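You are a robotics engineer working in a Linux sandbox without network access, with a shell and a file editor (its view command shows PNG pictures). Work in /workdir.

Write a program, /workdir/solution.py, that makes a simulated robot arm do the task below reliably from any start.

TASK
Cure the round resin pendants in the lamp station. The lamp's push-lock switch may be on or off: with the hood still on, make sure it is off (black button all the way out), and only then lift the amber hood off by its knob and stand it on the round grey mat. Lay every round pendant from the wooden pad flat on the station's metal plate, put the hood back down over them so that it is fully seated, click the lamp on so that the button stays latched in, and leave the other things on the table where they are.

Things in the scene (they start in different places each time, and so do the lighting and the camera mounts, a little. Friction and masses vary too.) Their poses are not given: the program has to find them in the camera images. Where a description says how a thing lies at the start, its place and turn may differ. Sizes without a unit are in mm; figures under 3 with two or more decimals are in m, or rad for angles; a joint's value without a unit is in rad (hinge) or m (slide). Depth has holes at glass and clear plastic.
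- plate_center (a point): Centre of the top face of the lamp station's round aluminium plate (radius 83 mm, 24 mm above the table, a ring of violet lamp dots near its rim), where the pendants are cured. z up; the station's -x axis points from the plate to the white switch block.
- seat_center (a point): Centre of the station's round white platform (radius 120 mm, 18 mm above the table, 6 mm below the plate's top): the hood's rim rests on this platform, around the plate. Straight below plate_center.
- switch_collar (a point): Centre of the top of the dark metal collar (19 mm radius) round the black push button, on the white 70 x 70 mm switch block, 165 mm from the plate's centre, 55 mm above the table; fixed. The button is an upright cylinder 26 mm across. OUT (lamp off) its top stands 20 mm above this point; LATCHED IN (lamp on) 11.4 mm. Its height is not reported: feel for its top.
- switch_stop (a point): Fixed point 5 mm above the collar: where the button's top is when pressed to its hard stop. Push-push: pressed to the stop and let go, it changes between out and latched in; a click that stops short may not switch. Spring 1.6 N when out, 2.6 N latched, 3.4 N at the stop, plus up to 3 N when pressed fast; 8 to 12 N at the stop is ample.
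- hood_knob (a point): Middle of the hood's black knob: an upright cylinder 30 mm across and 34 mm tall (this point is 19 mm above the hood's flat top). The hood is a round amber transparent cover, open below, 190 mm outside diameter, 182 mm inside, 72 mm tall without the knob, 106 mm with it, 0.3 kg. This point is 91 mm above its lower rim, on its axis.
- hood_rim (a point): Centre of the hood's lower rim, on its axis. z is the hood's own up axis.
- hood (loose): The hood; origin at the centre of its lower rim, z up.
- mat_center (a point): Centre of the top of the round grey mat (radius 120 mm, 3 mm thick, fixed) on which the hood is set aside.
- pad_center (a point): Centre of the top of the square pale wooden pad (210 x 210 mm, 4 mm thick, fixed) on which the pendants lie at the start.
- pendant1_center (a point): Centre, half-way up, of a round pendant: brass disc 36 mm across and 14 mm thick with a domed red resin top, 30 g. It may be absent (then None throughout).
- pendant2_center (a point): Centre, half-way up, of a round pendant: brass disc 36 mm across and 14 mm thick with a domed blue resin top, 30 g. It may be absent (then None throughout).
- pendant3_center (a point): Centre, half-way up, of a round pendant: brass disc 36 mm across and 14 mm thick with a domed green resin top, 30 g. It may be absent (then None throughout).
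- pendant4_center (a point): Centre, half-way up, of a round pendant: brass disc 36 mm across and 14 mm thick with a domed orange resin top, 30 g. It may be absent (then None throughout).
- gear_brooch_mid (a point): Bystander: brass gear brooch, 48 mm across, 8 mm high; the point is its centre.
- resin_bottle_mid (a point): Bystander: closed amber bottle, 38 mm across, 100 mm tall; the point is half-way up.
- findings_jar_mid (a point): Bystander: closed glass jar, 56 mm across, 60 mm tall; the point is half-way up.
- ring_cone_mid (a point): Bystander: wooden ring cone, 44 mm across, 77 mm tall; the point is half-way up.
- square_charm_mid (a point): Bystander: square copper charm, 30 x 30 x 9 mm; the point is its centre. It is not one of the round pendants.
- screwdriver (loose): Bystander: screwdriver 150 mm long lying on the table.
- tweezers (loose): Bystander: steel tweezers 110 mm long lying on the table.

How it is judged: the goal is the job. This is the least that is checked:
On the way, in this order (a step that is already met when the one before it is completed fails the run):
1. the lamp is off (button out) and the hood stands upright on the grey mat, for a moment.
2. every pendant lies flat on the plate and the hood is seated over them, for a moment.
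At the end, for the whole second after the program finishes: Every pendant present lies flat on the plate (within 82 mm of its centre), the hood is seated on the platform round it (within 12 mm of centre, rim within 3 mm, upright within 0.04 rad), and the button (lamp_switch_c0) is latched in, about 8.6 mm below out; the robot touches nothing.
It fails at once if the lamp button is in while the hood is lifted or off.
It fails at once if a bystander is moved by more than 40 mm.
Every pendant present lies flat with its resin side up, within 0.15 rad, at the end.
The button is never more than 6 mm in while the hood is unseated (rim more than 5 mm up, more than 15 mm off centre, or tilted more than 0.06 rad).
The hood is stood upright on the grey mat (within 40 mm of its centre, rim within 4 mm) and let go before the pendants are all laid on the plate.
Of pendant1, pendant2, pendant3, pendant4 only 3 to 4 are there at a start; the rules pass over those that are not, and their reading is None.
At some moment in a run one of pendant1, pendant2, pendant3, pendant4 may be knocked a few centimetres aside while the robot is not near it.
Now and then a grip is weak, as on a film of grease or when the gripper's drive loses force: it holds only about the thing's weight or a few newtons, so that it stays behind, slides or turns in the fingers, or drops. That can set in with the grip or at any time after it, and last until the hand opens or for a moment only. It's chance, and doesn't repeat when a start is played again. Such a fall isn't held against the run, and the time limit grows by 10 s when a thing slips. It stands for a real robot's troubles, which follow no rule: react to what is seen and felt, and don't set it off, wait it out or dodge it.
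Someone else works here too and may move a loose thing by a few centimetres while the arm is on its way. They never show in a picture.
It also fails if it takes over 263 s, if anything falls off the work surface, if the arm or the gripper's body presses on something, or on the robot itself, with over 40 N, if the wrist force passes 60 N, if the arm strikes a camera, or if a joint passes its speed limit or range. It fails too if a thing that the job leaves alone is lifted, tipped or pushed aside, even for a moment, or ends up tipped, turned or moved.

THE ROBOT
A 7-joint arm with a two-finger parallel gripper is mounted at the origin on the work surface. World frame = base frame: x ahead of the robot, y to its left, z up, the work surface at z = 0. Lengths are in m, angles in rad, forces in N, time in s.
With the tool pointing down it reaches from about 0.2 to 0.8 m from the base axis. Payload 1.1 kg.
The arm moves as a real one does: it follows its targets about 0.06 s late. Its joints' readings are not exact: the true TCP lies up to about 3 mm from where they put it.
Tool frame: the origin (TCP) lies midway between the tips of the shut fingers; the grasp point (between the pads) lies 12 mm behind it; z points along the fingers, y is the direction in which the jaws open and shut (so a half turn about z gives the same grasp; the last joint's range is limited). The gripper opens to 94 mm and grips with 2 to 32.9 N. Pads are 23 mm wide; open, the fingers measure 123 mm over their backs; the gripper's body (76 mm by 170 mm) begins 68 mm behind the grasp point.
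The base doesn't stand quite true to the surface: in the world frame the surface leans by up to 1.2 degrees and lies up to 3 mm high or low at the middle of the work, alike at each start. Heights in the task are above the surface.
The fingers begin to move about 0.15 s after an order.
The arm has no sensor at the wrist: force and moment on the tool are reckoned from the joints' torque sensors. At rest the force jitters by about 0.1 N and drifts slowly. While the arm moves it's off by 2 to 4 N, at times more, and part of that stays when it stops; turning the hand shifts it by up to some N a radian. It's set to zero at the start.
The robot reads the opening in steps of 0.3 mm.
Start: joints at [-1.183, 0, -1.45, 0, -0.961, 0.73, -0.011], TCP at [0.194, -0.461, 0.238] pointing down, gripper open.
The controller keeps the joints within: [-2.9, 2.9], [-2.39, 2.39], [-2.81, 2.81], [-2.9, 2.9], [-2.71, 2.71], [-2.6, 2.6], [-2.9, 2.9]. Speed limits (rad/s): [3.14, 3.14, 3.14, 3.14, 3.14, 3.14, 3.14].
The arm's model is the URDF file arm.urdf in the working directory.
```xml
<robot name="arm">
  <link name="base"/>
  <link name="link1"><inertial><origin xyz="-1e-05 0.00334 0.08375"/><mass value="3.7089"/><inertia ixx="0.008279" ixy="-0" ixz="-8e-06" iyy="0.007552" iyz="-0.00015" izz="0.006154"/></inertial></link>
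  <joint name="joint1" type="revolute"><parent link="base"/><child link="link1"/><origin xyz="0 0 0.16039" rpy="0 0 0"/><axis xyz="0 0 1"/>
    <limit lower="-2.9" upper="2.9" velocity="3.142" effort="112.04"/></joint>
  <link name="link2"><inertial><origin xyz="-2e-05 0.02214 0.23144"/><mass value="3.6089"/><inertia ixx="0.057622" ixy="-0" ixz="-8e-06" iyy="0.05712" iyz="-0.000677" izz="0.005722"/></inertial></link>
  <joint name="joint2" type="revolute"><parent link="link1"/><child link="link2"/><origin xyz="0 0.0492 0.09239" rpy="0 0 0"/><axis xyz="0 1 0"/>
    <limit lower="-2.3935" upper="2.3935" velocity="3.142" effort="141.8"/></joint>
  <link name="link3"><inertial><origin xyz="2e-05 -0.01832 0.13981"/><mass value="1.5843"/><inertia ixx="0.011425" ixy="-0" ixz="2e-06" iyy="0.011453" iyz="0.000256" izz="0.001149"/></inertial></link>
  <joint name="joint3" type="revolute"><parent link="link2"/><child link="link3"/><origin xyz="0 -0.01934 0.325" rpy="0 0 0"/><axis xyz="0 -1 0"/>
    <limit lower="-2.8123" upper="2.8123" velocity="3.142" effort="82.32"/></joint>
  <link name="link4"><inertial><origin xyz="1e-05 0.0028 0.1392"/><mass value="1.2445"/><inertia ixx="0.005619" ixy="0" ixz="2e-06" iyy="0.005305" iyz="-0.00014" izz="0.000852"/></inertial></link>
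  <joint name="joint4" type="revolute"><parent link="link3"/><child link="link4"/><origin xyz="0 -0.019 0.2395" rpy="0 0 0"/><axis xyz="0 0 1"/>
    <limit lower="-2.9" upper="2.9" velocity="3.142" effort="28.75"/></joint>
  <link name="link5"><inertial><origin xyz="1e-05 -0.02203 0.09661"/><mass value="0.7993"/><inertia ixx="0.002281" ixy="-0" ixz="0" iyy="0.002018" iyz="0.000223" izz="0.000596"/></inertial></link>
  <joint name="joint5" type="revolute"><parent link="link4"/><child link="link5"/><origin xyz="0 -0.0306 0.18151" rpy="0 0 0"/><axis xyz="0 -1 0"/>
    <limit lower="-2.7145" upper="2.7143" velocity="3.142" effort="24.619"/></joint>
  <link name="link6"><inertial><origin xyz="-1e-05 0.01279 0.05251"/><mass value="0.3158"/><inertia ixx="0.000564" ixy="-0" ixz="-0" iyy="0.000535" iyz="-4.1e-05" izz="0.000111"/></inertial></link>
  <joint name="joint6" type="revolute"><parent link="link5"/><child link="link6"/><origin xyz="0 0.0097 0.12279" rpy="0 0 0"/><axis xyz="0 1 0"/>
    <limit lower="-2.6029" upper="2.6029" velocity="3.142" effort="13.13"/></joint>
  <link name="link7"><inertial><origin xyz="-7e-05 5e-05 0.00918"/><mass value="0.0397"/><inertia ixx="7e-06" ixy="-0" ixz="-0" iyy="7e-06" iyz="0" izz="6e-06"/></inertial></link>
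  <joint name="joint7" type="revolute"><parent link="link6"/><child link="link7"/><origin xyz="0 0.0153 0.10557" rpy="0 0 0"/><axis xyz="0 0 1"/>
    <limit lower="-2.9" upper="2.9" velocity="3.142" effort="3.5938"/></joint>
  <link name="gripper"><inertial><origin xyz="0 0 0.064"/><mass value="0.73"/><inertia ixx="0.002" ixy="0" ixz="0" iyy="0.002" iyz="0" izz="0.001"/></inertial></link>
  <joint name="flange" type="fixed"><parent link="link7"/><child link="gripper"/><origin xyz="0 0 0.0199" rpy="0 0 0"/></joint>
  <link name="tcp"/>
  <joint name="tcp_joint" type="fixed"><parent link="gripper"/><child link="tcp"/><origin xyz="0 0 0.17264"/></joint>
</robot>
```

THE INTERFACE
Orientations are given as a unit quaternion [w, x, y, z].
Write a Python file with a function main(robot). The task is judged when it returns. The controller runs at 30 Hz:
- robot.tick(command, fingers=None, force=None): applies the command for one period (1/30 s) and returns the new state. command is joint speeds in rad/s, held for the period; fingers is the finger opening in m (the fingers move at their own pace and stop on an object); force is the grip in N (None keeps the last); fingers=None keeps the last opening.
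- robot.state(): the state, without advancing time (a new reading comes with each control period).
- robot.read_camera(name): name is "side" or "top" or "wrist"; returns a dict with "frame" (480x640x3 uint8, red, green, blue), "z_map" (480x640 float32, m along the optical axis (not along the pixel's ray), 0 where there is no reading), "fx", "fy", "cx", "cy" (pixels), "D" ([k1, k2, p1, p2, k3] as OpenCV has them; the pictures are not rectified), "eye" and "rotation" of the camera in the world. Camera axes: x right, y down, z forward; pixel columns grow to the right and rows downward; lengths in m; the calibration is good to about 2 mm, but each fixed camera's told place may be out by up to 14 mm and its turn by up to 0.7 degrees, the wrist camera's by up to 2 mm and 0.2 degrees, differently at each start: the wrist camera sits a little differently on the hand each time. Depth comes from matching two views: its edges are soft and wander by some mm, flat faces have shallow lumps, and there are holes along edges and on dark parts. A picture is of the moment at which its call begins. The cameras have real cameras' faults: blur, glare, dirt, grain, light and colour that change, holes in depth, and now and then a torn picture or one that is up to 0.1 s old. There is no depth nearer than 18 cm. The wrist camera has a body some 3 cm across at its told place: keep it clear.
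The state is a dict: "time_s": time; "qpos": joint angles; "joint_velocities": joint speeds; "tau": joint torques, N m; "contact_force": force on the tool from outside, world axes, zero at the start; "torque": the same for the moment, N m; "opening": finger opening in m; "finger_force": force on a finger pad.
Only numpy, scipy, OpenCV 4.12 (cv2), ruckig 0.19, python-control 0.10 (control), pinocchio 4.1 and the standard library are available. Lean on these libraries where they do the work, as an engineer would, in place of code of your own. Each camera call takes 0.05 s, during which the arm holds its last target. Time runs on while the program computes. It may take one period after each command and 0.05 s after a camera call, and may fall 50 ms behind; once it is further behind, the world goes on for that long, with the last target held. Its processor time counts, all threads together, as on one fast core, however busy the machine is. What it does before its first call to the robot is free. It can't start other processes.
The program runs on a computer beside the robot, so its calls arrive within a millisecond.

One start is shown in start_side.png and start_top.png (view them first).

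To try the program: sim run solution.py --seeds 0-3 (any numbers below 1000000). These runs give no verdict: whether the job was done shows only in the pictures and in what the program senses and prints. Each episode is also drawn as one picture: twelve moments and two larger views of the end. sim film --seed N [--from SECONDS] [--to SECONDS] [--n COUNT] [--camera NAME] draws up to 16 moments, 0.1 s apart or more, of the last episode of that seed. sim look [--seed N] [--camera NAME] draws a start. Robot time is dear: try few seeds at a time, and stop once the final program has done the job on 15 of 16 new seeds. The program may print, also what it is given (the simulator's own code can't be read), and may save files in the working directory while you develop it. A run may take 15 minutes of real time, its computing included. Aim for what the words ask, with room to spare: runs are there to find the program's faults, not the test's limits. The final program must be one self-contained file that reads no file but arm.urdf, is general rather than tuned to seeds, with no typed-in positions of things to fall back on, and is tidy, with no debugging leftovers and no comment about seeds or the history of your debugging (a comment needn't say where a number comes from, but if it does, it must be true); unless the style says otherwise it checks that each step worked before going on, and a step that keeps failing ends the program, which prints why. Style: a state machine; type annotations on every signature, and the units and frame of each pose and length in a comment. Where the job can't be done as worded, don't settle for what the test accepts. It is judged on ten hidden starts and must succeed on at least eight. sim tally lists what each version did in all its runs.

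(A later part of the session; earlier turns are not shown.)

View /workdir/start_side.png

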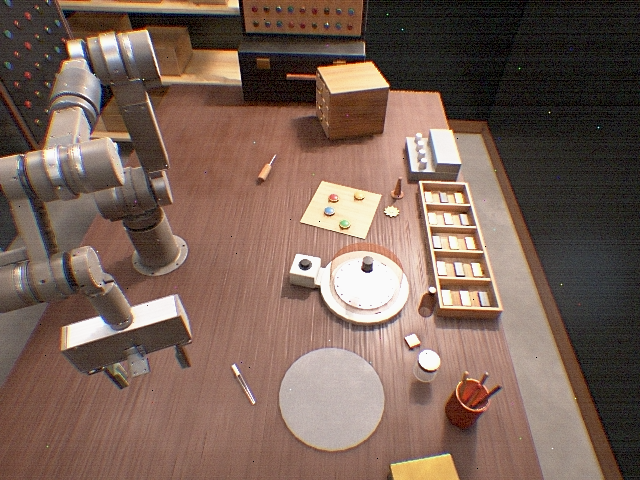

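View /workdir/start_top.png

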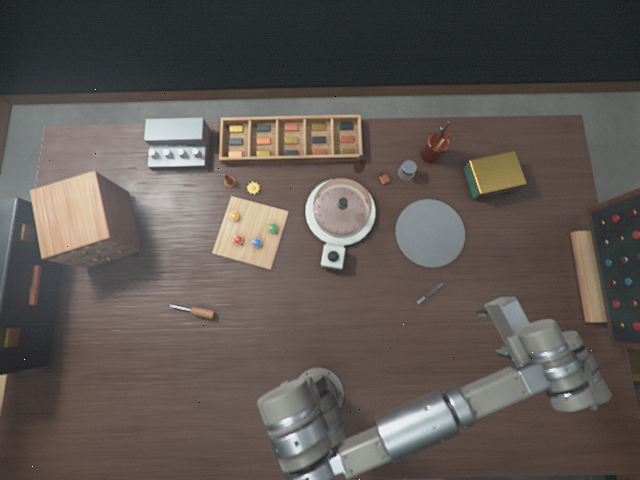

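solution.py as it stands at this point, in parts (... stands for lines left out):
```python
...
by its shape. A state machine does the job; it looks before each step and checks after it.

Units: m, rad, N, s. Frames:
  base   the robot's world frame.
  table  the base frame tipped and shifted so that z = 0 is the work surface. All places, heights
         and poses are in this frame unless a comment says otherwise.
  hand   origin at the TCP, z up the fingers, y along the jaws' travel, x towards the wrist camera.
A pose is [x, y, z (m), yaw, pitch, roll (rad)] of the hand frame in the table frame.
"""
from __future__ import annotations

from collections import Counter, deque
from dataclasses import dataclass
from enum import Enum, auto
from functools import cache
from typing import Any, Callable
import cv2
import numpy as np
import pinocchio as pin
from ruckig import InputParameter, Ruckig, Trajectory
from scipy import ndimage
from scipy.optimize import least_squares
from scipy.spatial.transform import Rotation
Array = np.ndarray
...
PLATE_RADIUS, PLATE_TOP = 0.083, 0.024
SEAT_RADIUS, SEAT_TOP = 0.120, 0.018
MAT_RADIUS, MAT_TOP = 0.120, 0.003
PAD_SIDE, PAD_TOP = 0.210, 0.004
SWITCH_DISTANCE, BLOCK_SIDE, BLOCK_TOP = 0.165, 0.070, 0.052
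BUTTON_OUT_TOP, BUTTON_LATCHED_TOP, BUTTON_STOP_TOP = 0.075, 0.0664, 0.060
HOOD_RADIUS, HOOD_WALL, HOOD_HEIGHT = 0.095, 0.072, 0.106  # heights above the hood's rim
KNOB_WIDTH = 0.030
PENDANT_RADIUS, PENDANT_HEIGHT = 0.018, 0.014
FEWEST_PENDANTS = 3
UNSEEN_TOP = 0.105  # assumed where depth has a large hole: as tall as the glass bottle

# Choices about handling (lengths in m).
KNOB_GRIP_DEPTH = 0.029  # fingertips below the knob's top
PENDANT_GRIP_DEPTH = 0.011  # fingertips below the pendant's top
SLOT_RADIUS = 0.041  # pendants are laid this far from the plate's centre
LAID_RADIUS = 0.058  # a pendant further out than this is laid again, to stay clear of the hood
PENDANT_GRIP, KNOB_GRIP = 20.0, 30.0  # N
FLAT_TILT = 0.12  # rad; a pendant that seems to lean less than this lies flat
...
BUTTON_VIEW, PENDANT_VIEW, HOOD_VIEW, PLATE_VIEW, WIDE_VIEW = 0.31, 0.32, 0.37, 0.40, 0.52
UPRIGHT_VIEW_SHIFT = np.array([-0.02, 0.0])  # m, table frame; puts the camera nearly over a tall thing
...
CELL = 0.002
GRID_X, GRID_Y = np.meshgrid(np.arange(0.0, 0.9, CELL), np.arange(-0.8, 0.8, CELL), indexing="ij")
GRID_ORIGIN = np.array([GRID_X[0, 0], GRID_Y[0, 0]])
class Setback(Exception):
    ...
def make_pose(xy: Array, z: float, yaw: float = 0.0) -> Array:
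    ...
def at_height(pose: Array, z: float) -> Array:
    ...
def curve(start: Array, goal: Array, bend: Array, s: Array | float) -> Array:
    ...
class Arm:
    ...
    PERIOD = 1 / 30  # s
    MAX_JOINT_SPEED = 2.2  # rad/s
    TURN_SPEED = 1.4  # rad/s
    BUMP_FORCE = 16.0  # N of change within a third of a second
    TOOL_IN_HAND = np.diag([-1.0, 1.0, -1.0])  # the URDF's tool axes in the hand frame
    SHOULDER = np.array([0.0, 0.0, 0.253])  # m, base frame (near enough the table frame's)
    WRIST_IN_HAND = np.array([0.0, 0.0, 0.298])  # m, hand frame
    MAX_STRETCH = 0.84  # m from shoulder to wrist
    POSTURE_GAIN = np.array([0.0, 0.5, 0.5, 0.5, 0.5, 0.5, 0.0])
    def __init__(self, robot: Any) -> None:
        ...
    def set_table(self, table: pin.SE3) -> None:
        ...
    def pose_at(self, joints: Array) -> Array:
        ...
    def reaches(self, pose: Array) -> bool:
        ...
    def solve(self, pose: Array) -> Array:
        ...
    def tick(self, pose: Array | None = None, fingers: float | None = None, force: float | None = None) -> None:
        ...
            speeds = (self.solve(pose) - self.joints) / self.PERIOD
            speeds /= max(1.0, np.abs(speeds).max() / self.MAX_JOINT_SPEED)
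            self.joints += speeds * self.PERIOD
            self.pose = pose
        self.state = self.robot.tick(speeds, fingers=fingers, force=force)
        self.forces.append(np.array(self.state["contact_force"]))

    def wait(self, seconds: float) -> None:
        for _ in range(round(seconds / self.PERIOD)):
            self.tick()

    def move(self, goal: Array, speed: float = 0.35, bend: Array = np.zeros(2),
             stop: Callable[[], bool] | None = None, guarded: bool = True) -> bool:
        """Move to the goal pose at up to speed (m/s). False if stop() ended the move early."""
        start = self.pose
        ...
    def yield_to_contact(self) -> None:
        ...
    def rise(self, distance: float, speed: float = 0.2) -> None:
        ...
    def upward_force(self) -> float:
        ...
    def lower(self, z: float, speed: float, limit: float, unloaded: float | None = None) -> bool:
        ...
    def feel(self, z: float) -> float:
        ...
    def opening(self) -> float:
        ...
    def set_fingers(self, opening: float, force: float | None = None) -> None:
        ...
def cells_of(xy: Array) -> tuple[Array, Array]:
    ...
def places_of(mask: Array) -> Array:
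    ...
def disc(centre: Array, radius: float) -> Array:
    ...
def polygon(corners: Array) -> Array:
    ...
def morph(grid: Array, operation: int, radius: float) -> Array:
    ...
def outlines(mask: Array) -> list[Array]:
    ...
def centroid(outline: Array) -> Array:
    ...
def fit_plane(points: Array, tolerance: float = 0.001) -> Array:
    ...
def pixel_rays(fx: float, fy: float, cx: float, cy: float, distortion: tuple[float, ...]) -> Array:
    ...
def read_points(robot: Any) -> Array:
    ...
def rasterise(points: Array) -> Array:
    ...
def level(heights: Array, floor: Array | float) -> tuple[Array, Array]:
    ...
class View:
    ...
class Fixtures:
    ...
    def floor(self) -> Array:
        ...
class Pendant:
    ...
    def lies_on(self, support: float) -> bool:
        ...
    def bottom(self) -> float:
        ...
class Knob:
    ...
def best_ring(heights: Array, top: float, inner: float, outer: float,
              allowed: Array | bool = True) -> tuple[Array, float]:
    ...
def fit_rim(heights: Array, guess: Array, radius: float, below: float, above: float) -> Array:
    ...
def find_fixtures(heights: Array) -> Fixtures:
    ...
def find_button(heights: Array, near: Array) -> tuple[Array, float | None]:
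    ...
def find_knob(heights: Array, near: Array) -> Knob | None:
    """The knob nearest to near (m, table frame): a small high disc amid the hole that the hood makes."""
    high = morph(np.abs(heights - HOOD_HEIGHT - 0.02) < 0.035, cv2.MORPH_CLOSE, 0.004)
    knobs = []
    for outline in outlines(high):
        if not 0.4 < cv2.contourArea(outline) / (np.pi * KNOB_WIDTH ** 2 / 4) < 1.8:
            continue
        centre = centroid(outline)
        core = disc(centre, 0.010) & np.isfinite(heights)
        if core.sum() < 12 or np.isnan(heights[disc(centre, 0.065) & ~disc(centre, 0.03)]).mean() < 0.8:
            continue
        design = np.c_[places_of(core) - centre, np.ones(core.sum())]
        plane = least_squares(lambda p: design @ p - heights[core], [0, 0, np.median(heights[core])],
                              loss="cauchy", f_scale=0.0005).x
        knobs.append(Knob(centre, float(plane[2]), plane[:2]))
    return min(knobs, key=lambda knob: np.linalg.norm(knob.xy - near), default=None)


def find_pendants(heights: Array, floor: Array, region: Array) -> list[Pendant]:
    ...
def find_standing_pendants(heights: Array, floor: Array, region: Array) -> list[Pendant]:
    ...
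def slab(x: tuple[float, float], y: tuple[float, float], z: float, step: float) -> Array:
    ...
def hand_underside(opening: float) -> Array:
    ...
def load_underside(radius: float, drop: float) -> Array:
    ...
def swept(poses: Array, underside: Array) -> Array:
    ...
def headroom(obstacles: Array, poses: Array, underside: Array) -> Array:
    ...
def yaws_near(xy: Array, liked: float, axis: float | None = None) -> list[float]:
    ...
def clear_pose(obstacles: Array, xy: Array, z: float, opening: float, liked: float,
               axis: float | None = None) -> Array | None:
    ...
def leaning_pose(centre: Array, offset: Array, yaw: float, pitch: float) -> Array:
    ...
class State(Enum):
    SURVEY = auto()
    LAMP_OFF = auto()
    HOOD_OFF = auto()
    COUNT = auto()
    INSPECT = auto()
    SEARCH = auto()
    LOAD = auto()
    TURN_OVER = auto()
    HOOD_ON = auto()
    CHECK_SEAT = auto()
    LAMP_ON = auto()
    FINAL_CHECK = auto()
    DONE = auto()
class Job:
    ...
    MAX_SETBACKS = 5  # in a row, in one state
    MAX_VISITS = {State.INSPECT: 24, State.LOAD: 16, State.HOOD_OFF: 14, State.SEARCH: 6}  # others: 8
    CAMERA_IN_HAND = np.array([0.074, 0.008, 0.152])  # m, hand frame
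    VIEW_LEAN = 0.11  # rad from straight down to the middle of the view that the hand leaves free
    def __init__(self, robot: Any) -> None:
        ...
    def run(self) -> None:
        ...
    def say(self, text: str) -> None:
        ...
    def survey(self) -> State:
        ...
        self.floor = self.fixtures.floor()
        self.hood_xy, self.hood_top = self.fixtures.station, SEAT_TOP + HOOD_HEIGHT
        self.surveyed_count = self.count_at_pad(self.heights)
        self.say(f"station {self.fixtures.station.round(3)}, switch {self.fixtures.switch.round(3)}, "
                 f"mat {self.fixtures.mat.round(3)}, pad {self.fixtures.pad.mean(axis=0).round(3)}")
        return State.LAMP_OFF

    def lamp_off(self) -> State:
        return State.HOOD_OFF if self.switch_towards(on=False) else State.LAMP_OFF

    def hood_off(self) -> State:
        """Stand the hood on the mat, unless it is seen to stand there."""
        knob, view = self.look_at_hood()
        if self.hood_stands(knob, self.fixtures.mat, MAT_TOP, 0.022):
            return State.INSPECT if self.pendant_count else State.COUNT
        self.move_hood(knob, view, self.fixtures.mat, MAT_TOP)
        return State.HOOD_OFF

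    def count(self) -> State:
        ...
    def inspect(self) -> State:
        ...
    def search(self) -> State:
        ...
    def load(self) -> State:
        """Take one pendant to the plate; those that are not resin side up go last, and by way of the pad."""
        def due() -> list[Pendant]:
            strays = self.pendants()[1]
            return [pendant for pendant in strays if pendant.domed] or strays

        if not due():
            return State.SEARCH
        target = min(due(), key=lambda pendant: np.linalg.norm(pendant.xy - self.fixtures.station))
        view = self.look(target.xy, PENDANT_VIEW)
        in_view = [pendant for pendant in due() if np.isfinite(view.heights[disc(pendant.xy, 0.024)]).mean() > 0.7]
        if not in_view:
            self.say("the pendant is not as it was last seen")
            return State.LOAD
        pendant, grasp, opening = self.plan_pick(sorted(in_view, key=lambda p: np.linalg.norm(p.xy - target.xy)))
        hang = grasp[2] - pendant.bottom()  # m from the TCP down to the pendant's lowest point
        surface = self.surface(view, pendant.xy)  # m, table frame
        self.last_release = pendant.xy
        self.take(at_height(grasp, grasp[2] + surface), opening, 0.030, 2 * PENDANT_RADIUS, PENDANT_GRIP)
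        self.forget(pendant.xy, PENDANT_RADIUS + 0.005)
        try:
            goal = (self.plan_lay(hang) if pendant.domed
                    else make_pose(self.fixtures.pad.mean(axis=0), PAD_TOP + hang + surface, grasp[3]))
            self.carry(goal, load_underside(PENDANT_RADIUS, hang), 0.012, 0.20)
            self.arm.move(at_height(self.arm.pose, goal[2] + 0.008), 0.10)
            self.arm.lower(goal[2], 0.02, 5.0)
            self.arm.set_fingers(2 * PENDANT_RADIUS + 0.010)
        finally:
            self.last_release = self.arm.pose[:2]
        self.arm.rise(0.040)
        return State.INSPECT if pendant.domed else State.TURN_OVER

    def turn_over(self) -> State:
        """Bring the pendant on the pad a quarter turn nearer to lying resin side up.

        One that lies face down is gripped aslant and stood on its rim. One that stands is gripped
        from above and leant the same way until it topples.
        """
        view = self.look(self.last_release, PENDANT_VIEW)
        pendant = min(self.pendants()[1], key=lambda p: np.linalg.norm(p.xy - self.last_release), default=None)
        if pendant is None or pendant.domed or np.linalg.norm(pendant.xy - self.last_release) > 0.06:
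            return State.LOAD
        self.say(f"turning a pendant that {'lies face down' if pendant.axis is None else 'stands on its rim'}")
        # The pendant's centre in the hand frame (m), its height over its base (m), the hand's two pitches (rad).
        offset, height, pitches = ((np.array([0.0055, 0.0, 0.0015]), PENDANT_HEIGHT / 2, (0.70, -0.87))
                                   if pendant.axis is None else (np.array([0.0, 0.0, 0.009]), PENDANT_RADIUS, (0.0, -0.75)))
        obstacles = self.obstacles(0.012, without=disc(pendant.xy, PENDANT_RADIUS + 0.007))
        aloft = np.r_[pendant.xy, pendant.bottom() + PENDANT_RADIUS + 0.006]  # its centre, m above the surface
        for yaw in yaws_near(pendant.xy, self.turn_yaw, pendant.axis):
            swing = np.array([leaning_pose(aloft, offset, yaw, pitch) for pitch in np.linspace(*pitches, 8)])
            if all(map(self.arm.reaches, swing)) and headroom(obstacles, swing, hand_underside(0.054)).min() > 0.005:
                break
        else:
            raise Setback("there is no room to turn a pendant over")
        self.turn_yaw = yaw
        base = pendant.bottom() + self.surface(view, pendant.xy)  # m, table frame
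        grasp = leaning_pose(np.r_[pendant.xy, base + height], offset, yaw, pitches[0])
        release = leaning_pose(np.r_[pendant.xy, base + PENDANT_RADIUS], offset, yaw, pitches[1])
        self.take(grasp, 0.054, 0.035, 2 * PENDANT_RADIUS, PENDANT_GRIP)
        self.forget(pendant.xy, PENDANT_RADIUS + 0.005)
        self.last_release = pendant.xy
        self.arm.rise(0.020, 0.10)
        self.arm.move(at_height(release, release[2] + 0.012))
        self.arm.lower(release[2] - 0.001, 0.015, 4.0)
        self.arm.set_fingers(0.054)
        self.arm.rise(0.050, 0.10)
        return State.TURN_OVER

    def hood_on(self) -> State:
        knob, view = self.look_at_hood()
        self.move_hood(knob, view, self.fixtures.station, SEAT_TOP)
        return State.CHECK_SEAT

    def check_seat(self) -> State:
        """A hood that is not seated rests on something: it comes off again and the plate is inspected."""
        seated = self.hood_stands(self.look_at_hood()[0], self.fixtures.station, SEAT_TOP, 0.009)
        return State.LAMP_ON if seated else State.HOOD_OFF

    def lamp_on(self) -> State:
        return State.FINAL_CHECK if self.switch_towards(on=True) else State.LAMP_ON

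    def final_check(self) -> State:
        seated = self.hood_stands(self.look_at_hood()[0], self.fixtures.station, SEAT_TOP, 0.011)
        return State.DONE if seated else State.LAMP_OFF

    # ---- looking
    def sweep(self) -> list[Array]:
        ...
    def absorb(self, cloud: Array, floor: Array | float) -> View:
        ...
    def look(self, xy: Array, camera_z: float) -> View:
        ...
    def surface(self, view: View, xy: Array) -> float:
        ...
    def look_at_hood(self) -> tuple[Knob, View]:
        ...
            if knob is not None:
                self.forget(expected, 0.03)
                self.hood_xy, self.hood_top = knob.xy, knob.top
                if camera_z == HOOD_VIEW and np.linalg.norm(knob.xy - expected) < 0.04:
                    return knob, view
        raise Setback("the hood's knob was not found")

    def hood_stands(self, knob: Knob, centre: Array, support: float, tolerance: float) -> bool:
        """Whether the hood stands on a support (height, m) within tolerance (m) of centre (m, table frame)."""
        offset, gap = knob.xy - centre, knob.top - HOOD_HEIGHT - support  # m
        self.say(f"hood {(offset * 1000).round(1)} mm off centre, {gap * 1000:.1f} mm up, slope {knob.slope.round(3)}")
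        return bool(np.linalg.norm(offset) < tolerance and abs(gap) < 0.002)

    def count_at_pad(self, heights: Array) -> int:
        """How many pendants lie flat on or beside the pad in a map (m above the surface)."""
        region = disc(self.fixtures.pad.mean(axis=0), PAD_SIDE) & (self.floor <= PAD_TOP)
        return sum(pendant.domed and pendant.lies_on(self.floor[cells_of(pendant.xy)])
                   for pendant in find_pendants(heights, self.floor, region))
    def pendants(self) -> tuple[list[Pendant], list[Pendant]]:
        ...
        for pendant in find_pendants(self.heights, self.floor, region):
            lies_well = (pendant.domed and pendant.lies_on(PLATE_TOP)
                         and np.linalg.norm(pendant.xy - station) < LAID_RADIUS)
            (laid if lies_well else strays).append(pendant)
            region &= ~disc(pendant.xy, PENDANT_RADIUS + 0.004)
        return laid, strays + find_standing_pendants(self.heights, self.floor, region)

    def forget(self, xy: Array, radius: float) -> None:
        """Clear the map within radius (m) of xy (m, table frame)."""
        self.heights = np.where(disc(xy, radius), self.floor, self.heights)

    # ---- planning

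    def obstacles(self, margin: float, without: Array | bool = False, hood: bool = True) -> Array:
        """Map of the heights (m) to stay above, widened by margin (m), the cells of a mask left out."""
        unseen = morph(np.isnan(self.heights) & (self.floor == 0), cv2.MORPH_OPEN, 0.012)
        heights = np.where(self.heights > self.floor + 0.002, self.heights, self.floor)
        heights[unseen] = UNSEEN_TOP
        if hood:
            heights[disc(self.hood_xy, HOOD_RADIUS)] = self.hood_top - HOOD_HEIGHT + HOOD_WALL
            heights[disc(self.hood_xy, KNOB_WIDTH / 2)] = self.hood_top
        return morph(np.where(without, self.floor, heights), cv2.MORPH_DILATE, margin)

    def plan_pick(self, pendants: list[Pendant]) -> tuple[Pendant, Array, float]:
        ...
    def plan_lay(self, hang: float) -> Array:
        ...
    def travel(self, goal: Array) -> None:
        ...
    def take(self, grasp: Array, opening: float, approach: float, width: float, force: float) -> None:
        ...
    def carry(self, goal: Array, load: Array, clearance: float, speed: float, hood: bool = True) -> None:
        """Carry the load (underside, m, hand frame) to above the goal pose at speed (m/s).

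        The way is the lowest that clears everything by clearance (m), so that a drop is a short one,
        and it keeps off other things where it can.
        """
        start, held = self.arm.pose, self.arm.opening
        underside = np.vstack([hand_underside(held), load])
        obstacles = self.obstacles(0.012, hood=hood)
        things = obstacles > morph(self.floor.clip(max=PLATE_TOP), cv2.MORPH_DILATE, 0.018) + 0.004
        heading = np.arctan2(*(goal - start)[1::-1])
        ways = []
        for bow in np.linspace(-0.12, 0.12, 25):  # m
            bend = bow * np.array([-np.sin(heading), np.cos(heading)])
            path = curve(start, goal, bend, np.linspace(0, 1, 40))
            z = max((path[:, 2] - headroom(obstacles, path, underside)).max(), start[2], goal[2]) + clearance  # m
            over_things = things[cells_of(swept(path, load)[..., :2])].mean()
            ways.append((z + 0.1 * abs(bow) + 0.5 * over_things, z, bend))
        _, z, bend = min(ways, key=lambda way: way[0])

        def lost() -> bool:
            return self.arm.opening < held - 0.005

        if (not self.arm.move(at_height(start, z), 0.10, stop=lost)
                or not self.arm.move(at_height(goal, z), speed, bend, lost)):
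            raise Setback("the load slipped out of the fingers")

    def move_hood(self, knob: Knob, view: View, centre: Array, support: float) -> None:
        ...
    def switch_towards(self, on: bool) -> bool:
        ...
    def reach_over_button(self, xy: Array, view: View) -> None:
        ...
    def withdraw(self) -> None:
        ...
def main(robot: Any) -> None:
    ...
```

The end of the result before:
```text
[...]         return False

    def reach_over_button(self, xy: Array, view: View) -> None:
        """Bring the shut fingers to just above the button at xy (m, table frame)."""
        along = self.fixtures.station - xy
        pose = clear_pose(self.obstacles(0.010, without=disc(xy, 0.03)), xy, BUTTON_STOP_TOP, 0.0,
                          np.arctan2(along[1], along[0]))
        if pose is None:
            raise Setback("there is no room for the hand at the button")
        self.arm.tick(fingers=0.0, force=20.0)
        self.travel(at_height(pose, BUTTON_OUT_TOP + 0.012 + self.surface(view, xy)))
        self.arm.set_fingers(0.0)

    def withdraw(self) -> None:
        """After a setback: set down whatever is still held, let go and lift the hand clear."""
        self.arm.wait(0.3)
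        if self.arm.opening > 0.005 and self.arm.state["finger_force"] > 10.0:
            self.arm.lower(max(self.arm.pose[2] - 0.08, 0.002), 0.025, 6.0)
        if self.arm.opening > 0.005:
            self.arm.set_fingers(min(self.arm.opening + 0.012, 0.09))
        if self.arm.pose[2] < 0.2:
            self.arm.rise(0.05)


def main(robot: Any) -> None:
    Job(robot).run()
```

```bash
cd /workdir; python3 - <<'E'
s=open('solution.py').read()
def rep(a,b):
    global s
    assert s.count(a)==1,(s.count(a),a); s=s.replace(a,b)
rep('as tall as the glass bottle','a little taller than the bottle')
rep('''    """The knob nearest to near (m, table frame): a small high disc amid the hole that the hood makes."""''','''    """The knob, if it is about near (m, table frame): a small high disc amid the hole that the hood makes."""''')
rep('''        core = disc(centre, 0.010) & np.isfinite(heights)
        if core.sum() < 12 or np.isnan(heights[disc(centre, 0.065) & ~disc(centre, 0.03)]).mean() < 0.8:
''','''        core = disc(centre, 0.010) & np.isfinite(heights)
        amid_hole = np.isnan(heights[disc(centre, 0.065) & ~disc(centre, 0.03)]).mean() > 0.8
        if core.sum() < 12 or not amid_hole or np.linalg.norm(centre - near) > HOOD_RADIUS + 0.015:
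''')
rep('''            z = max((path[:, 2] - headroom(obstacles, path, underside)).max(), start[2], goal[2]) + clearance  # m
''','''            grazing = (path[:, 2] - headroom(obstacles, path, underside)).max() + (self.tip_error or 0.0)  # m
            z = max(grazing, start[2], goal[2]) + clearance  # m, table frame
''')
rep('''    def hood_stands(self, knob: Knob, centre: Array, support: float, tolerance: float) -> bool:
        """Whether the hood stands on a support (height, m) within tolerance (m) of centre (m, table frame)."""
        offset, gap = knob.xy - centre, knob.top - HOOD_HEIGHT - support  # m
        self.say(f"hood {(offset * 1000).round(1)} mm off centre, {gap * 1000:.1f} mm up, slope {knob.slope.round(3)}")
        return bool(np.linalg.norm(offset) < tolerance and abs(gap) < 0.002)
''','''    def hood_stands(self, knob: Knob, name: str, centre: Array, support: float, tolerance: float) -> bool:
        """Whether the hood stands on a support (height, m) within tolerance (m) of centre (m, table frame)."""
        offset, gap = np.linalg.norm(knob.xy - centre), knob.top - HOOD_HEIGHT - support  # m
        self.say(f"the hood is {offset * 1000:.1f} mm from the {name}'s centre and {gap * 1000:.1f} mm above it")
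        return bool(offset < tolerance and abs(gap) < 0.002)

    def hood_seated(self) -> bool:
        """Look at the hood and tell whether its rim rests on the platform all round the plate."""
        return self.hood_stands(self.look_at_hood()[0], "seat", self.fixtures.station, SEAT_TOP, 0.010)
''')
rep('self.hood_stands(knob, self.fixtures.mat','self.hood_stands(knob, "mat", self.fixtures.mat')
rep('''        seated = self.hood_stands(self.look_at_hood()[0], self.fixtures.station, SEAT_TOP, 0.009)
        return State.LAMP_ON if seated else''','''        return State.LAMP_ON if self.hood_seated() else''')
rep('''        seated = self.hood_stands(self.look_at_hood()[0], self.fixtures.station, SEAT_TOP, 0.011)
        return State.DONE if seated else''','''        """See that the hood is still seated; this leaves the hand clear, above it."""
        return State.DONE if self.hood_seated() else''')
rep('''    def lamp_off(self) -> State:
''','''    def lamp_off(self) -> State:
        """Click the button until it is found to be out."""
''')
rep('''    def lamp_on(self) -> State:
''','''    def lamp_on(self) -> State:
        """Click the button until it is found to be latched in."""
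''')
rep('''    def hood_on(self) -> State:
''','''    def hood_on(self) -> State:
        """Take the hood from the mat and set it down over the plate."""
''')
rep('''        # The pendant's centre in the hand frame (m), its height over its base (m), the hand's two pitches (rad).
        offset, height, pitches = ((np.array([0.0055, 0.0, 0.0015]), PENDANT_HEIGHT / 2, (0.70, -0.87))
                                   if pendant.axis is None else (np.array([0.0, 0.0, 0.009]), PENDANT_RADIUS, (0.0, -0.75)))
''','''        # The pendant's centre in the hand frame (m), its height over its base (m), the hand's two pitches (rad).
        if pendant.axis is None:
            offset, height, pitches = np.array([0.0055, 0.0, 0.0015]), PENDANT_HEIGHT / 2, (0.70, -0.87)
        else:
            offset, height, pitches = np.array([0.0, 0.0, 0.009]), PENDANT_RADIUS, (0.0, -0.75)
''')
rep('''        def due() -> list[Pendant]:
            strays = self.pendants()[1]
            return [pendant for pendant in strays if pendant.domed] or strays

        if not due():
            return State.SEARCH
        target = min(due(), key''','''        due = self.due_pendants()
        if not due:
            return State.SEARCH
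        target = min(due, key''')
rep('[pendant for pendant in due() if np.isfinite(view.heights[disc(pendant.xy, 0.024)]).mean() > 0.7]','[p for p in self.due_pendants() if np.isfinite(view.heights[disc(p.xy, 0.024)]).mean() > 0.7]')
rep('''"""Take one pendant to the plate; those that are not resin side up go last, and by way of the pad."""''','''"""Take one pendant to the plate, or to the middle of the pad if it has to be turned over."""''')
rep('''    def forget(self''','''    def due_pendants(self) -> list[Pendant]:
        """The pendants to choose from next; those that need turning over wait until the pad is clear."""
        strays = self.pendants()[1]
        return [pendant for pendant in strays if pendant.domed] or strays

    def forget(self''')
rep('''    def wait(self, seconds: float) -> None:
''','''    def wait(self, seconds: float) -> None:
        """Hold still."""
''')
rep('''        """Map of the heights (m) to stay above, widened by margin (m), the cells of a mask left out."""''','''        """Map of the heights (m) to stay above, widened by margin (m); bare floor in the mask without."""''')
rep('''A pose is [x, y, z (m), yaw, pitch, roll (rad)] of the hand frame in the table frame.
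''','''A pose is [x, y, z (m), yaw, pitch, roll (rad)] of the hand frame in the table frame.
Lengths written out in the code are in m, and speeds in m/s.
''')
open('solution.py','w').write(s)
E
pyflakes solution.py; awk 'length>120{print FILENAME": "FNR}' solution.py; sim run solution.py --seeds 1000-1003
```

```text
seed 1000: ran (81.02 s, 1.15 s of it while the program computed)
  peaks (forces smoothed over 0.04 s; joint_speed as a share of its limit): {'wrist_N': 10.29, 'joint_speed': 0.52}; upsets: ['pendant2 knocked at 53.9 s']
  printed:
    [ 10.6 s] station [ 0.611 -0.052], switch [ 0.449 -0.015], mat [ 0.483 -0.311], pad [0.494 0.274]
    [ 16.8 s] button top at 65.8 mm: the lamp is on
    [ 21.8 s] button top at 74.9 mm: the lamp is off
    [ 23.2 s] the hood is 286.6 mm from the mat's centre and 14.9 mm above it
    [ 33.6 s] the hood is 1.4 mm from the mat's centre and -0.0 mm above it
    [ 36.3 s] 3 pendants seen on the pad, 3 in the survey
    [ 38.3 s] 0 laid, 3 to go
    [ 48.7 s] 1 laid, 2 to go
    [ 59.6 s] 1 laid, 2 to go
    [ 61.1 s] LOAD: there is no room for the fingers around a pendant
    [ 63.9 s] 1 laid, 2 to go
    [ 65.4 s] LOAD: there is no room for the fingers around a pendant
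    [ 68.1 s] 1 laid, 2 to go
    [ 69.6 s] LOAD: there is no room for the fingers around a pendant
    [ 72.4 s] 1 laid, 2 to go
    [ 73.9 s] LOAD: there is no room for the fingers around a pendant
    [ 76.7 s] 1 laid, 2 to go
    [ 78.2 s] LOAD: there is no room for the fingers around a pendant
    [ 79.7 s] GAVE UP: LOAD keeps failing: there is no room for the fingers around a pendant
seed 1001: ran (105.1 s, 0.27 s of it while the program computed)
  peaks (forces smoothed over 0.04 s; joint_speed as a share of its limit): {'wrist_N': 10.46, 'joint_speed': 0.52}; upsets: ['pendant3 knocked at 54.0 s']
  printed:
    [ 10.7 s] station [0.6   0.022], switch [ 0.437 -0.007], mat [0.448 0.417], pad [ 0.401 -0.346]
    [ 16.8 s] button top at 65.7 mm: the lamp is on
    [ 21.7 s] button top at 74.9 mm: the lamp is off
    [ 23.1 s] the hood is 428.0 mm from the mat's centre and 14.7 mm above it
    [ 34.6 s] the hood is 2.6 mm from the mat's centre and -0.3 mm above it
    [ 37.7 s] 3 pendants seen on the pad, 3 in the survey
    [ 39.9 s] 0 laid, 3 to go
    [ 50.6 s] 1 laid, 2 to go
    [ 61.7 s] 1 laid, 2 to go
    [ 69.9 s] 2 laid, 1 to go
    [ 81.4 s] 3 laid, 0 to go
    [ 95.2 s] the hood is 3.2 mm from the seat's centre and -0.3 mm above it
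    [ 96.6 s] button top at 74.8 mm: the lamp is off
    [102.2 s] button top at 65.7 mm: the lamp is on
    [103.7 s] the hood is 3.2 mm from the seat's centre and -0.4 mm above it
    [103.7 s] DONE: 3 pendants on the plate, hood seated, lamp on
seed 1002: ran (97.02 s, 0.19 s of it while the program computed)
  peaks (forces smoothed over 0.04 s; joint_speed as a share of its limit): {'wrist_N': 9.71, 'joint_speed': 0.52}; upsets: ['pendant1 knocked at 46.8 s']
  printed:
    [ 10.6 s] station [ 0.6  -0.03], switch [ 0.434 -0.015], mat [ 0.381 -0.343], pad [0.486 0.374]
    [ 16.9 s] button top at 65.7 mm: the lamp is on
    [ 21.7 s] button top at 74.9 mm: the lamp is off
    [ 23.2 s] the hood is 381.0 mm from the mat's centre and 14.9 mm above it
    [ 34.5 s] the hood is 1.7 mm from the mat's centre and -0.1 mm above it
    [ 37.5 s] 3 pendants seen on the pad, 3 in the survey
    [ 39.7 s] 0 laid, 3 to go
    [ 50.5 s] 1 laid, 2 to go
    [ 61.3 s] 2 laid, 1 to go
    [ 73.5 s] 3 laid, 0 to go
    [ 87.1 s] the hood is 2.2 mm from the seat's centre and -0.1 mm above it
    [ 88.6 s] button top at 75.0 mm: the lamp is off
    [ 94.1 s] button top at 65.8 mm: the lamp is on
    [ 95.6 s] the hood is 2.3 mm from the seat's centre and -0.1 mm above it
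    [ 95.6 s] DONE: 3 pendants on the plate, hood seated, lamp on
seed 1003: ran (108.97 s, 0.28 s of it while the program computed)
  peaks (forces smoothed over 0.04 s; joint_speed as a share of its limit): {'wrist_N': 10.01, 'joint_speed': 0.52}; upsets: ['pendant2 knocked at 9.8 s']
  printed:
    [ 10.7 s] station [ 0.591 -0.046], switch [ 0.426 -0.025], mat [ 0.521 -0.346], pad [0.48  0.381]
    [ 16.0 s] button top at 74.9 mm: the lamp is off
    [ 17.3 s] the hood is 307.0 mm from the mat's centre and 14.9 mm above it
    [ 27.8 s] the hood is 0.9 mm from the mat's centre and -0.1 mm above it
    [ 30.9 s] 3 pendants seen on the pad, 4 in the survey
    [ 33.1 s] 0 laid, 3 to go
    [ 44.1 s] 1 laid, 2 to go
    [ 55.8 s] 2 laid, 1 to go
    [ 67.6 s] 3 laid, 0 to go
    [ 86.3 s] 3 laid, 0 to go
    [ 99.0 s] the hood is 2.6 mm from the seat's centre and -0.1 mm above it
    [100.5 s] button top at 74.9 mm: the lamp is off
    [106.0 s] button top at 65.8 mm: the lamp is on
    [107.5 s] the hood is 2.7 mm from the seat's centre and -0.1 mm above it
    [107.5 s] DONE: 3 pendants on the plate, hood seated, lamp on
seed 1000 drawn, picture: /workdir/pics/film_19_1000.png
seed 1001 drawn, picture: /workdir/pics/film_19_1001.png
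seed 1002 drawn, picture: /workdir/pics/film_19_1002.png
seed 1003 drawn, picture: /workdir/pics/film_19_1003.png
4 run
```

View /workdir/pics/film_19_1000.png

View /workdir/pics/film_19_1003.png

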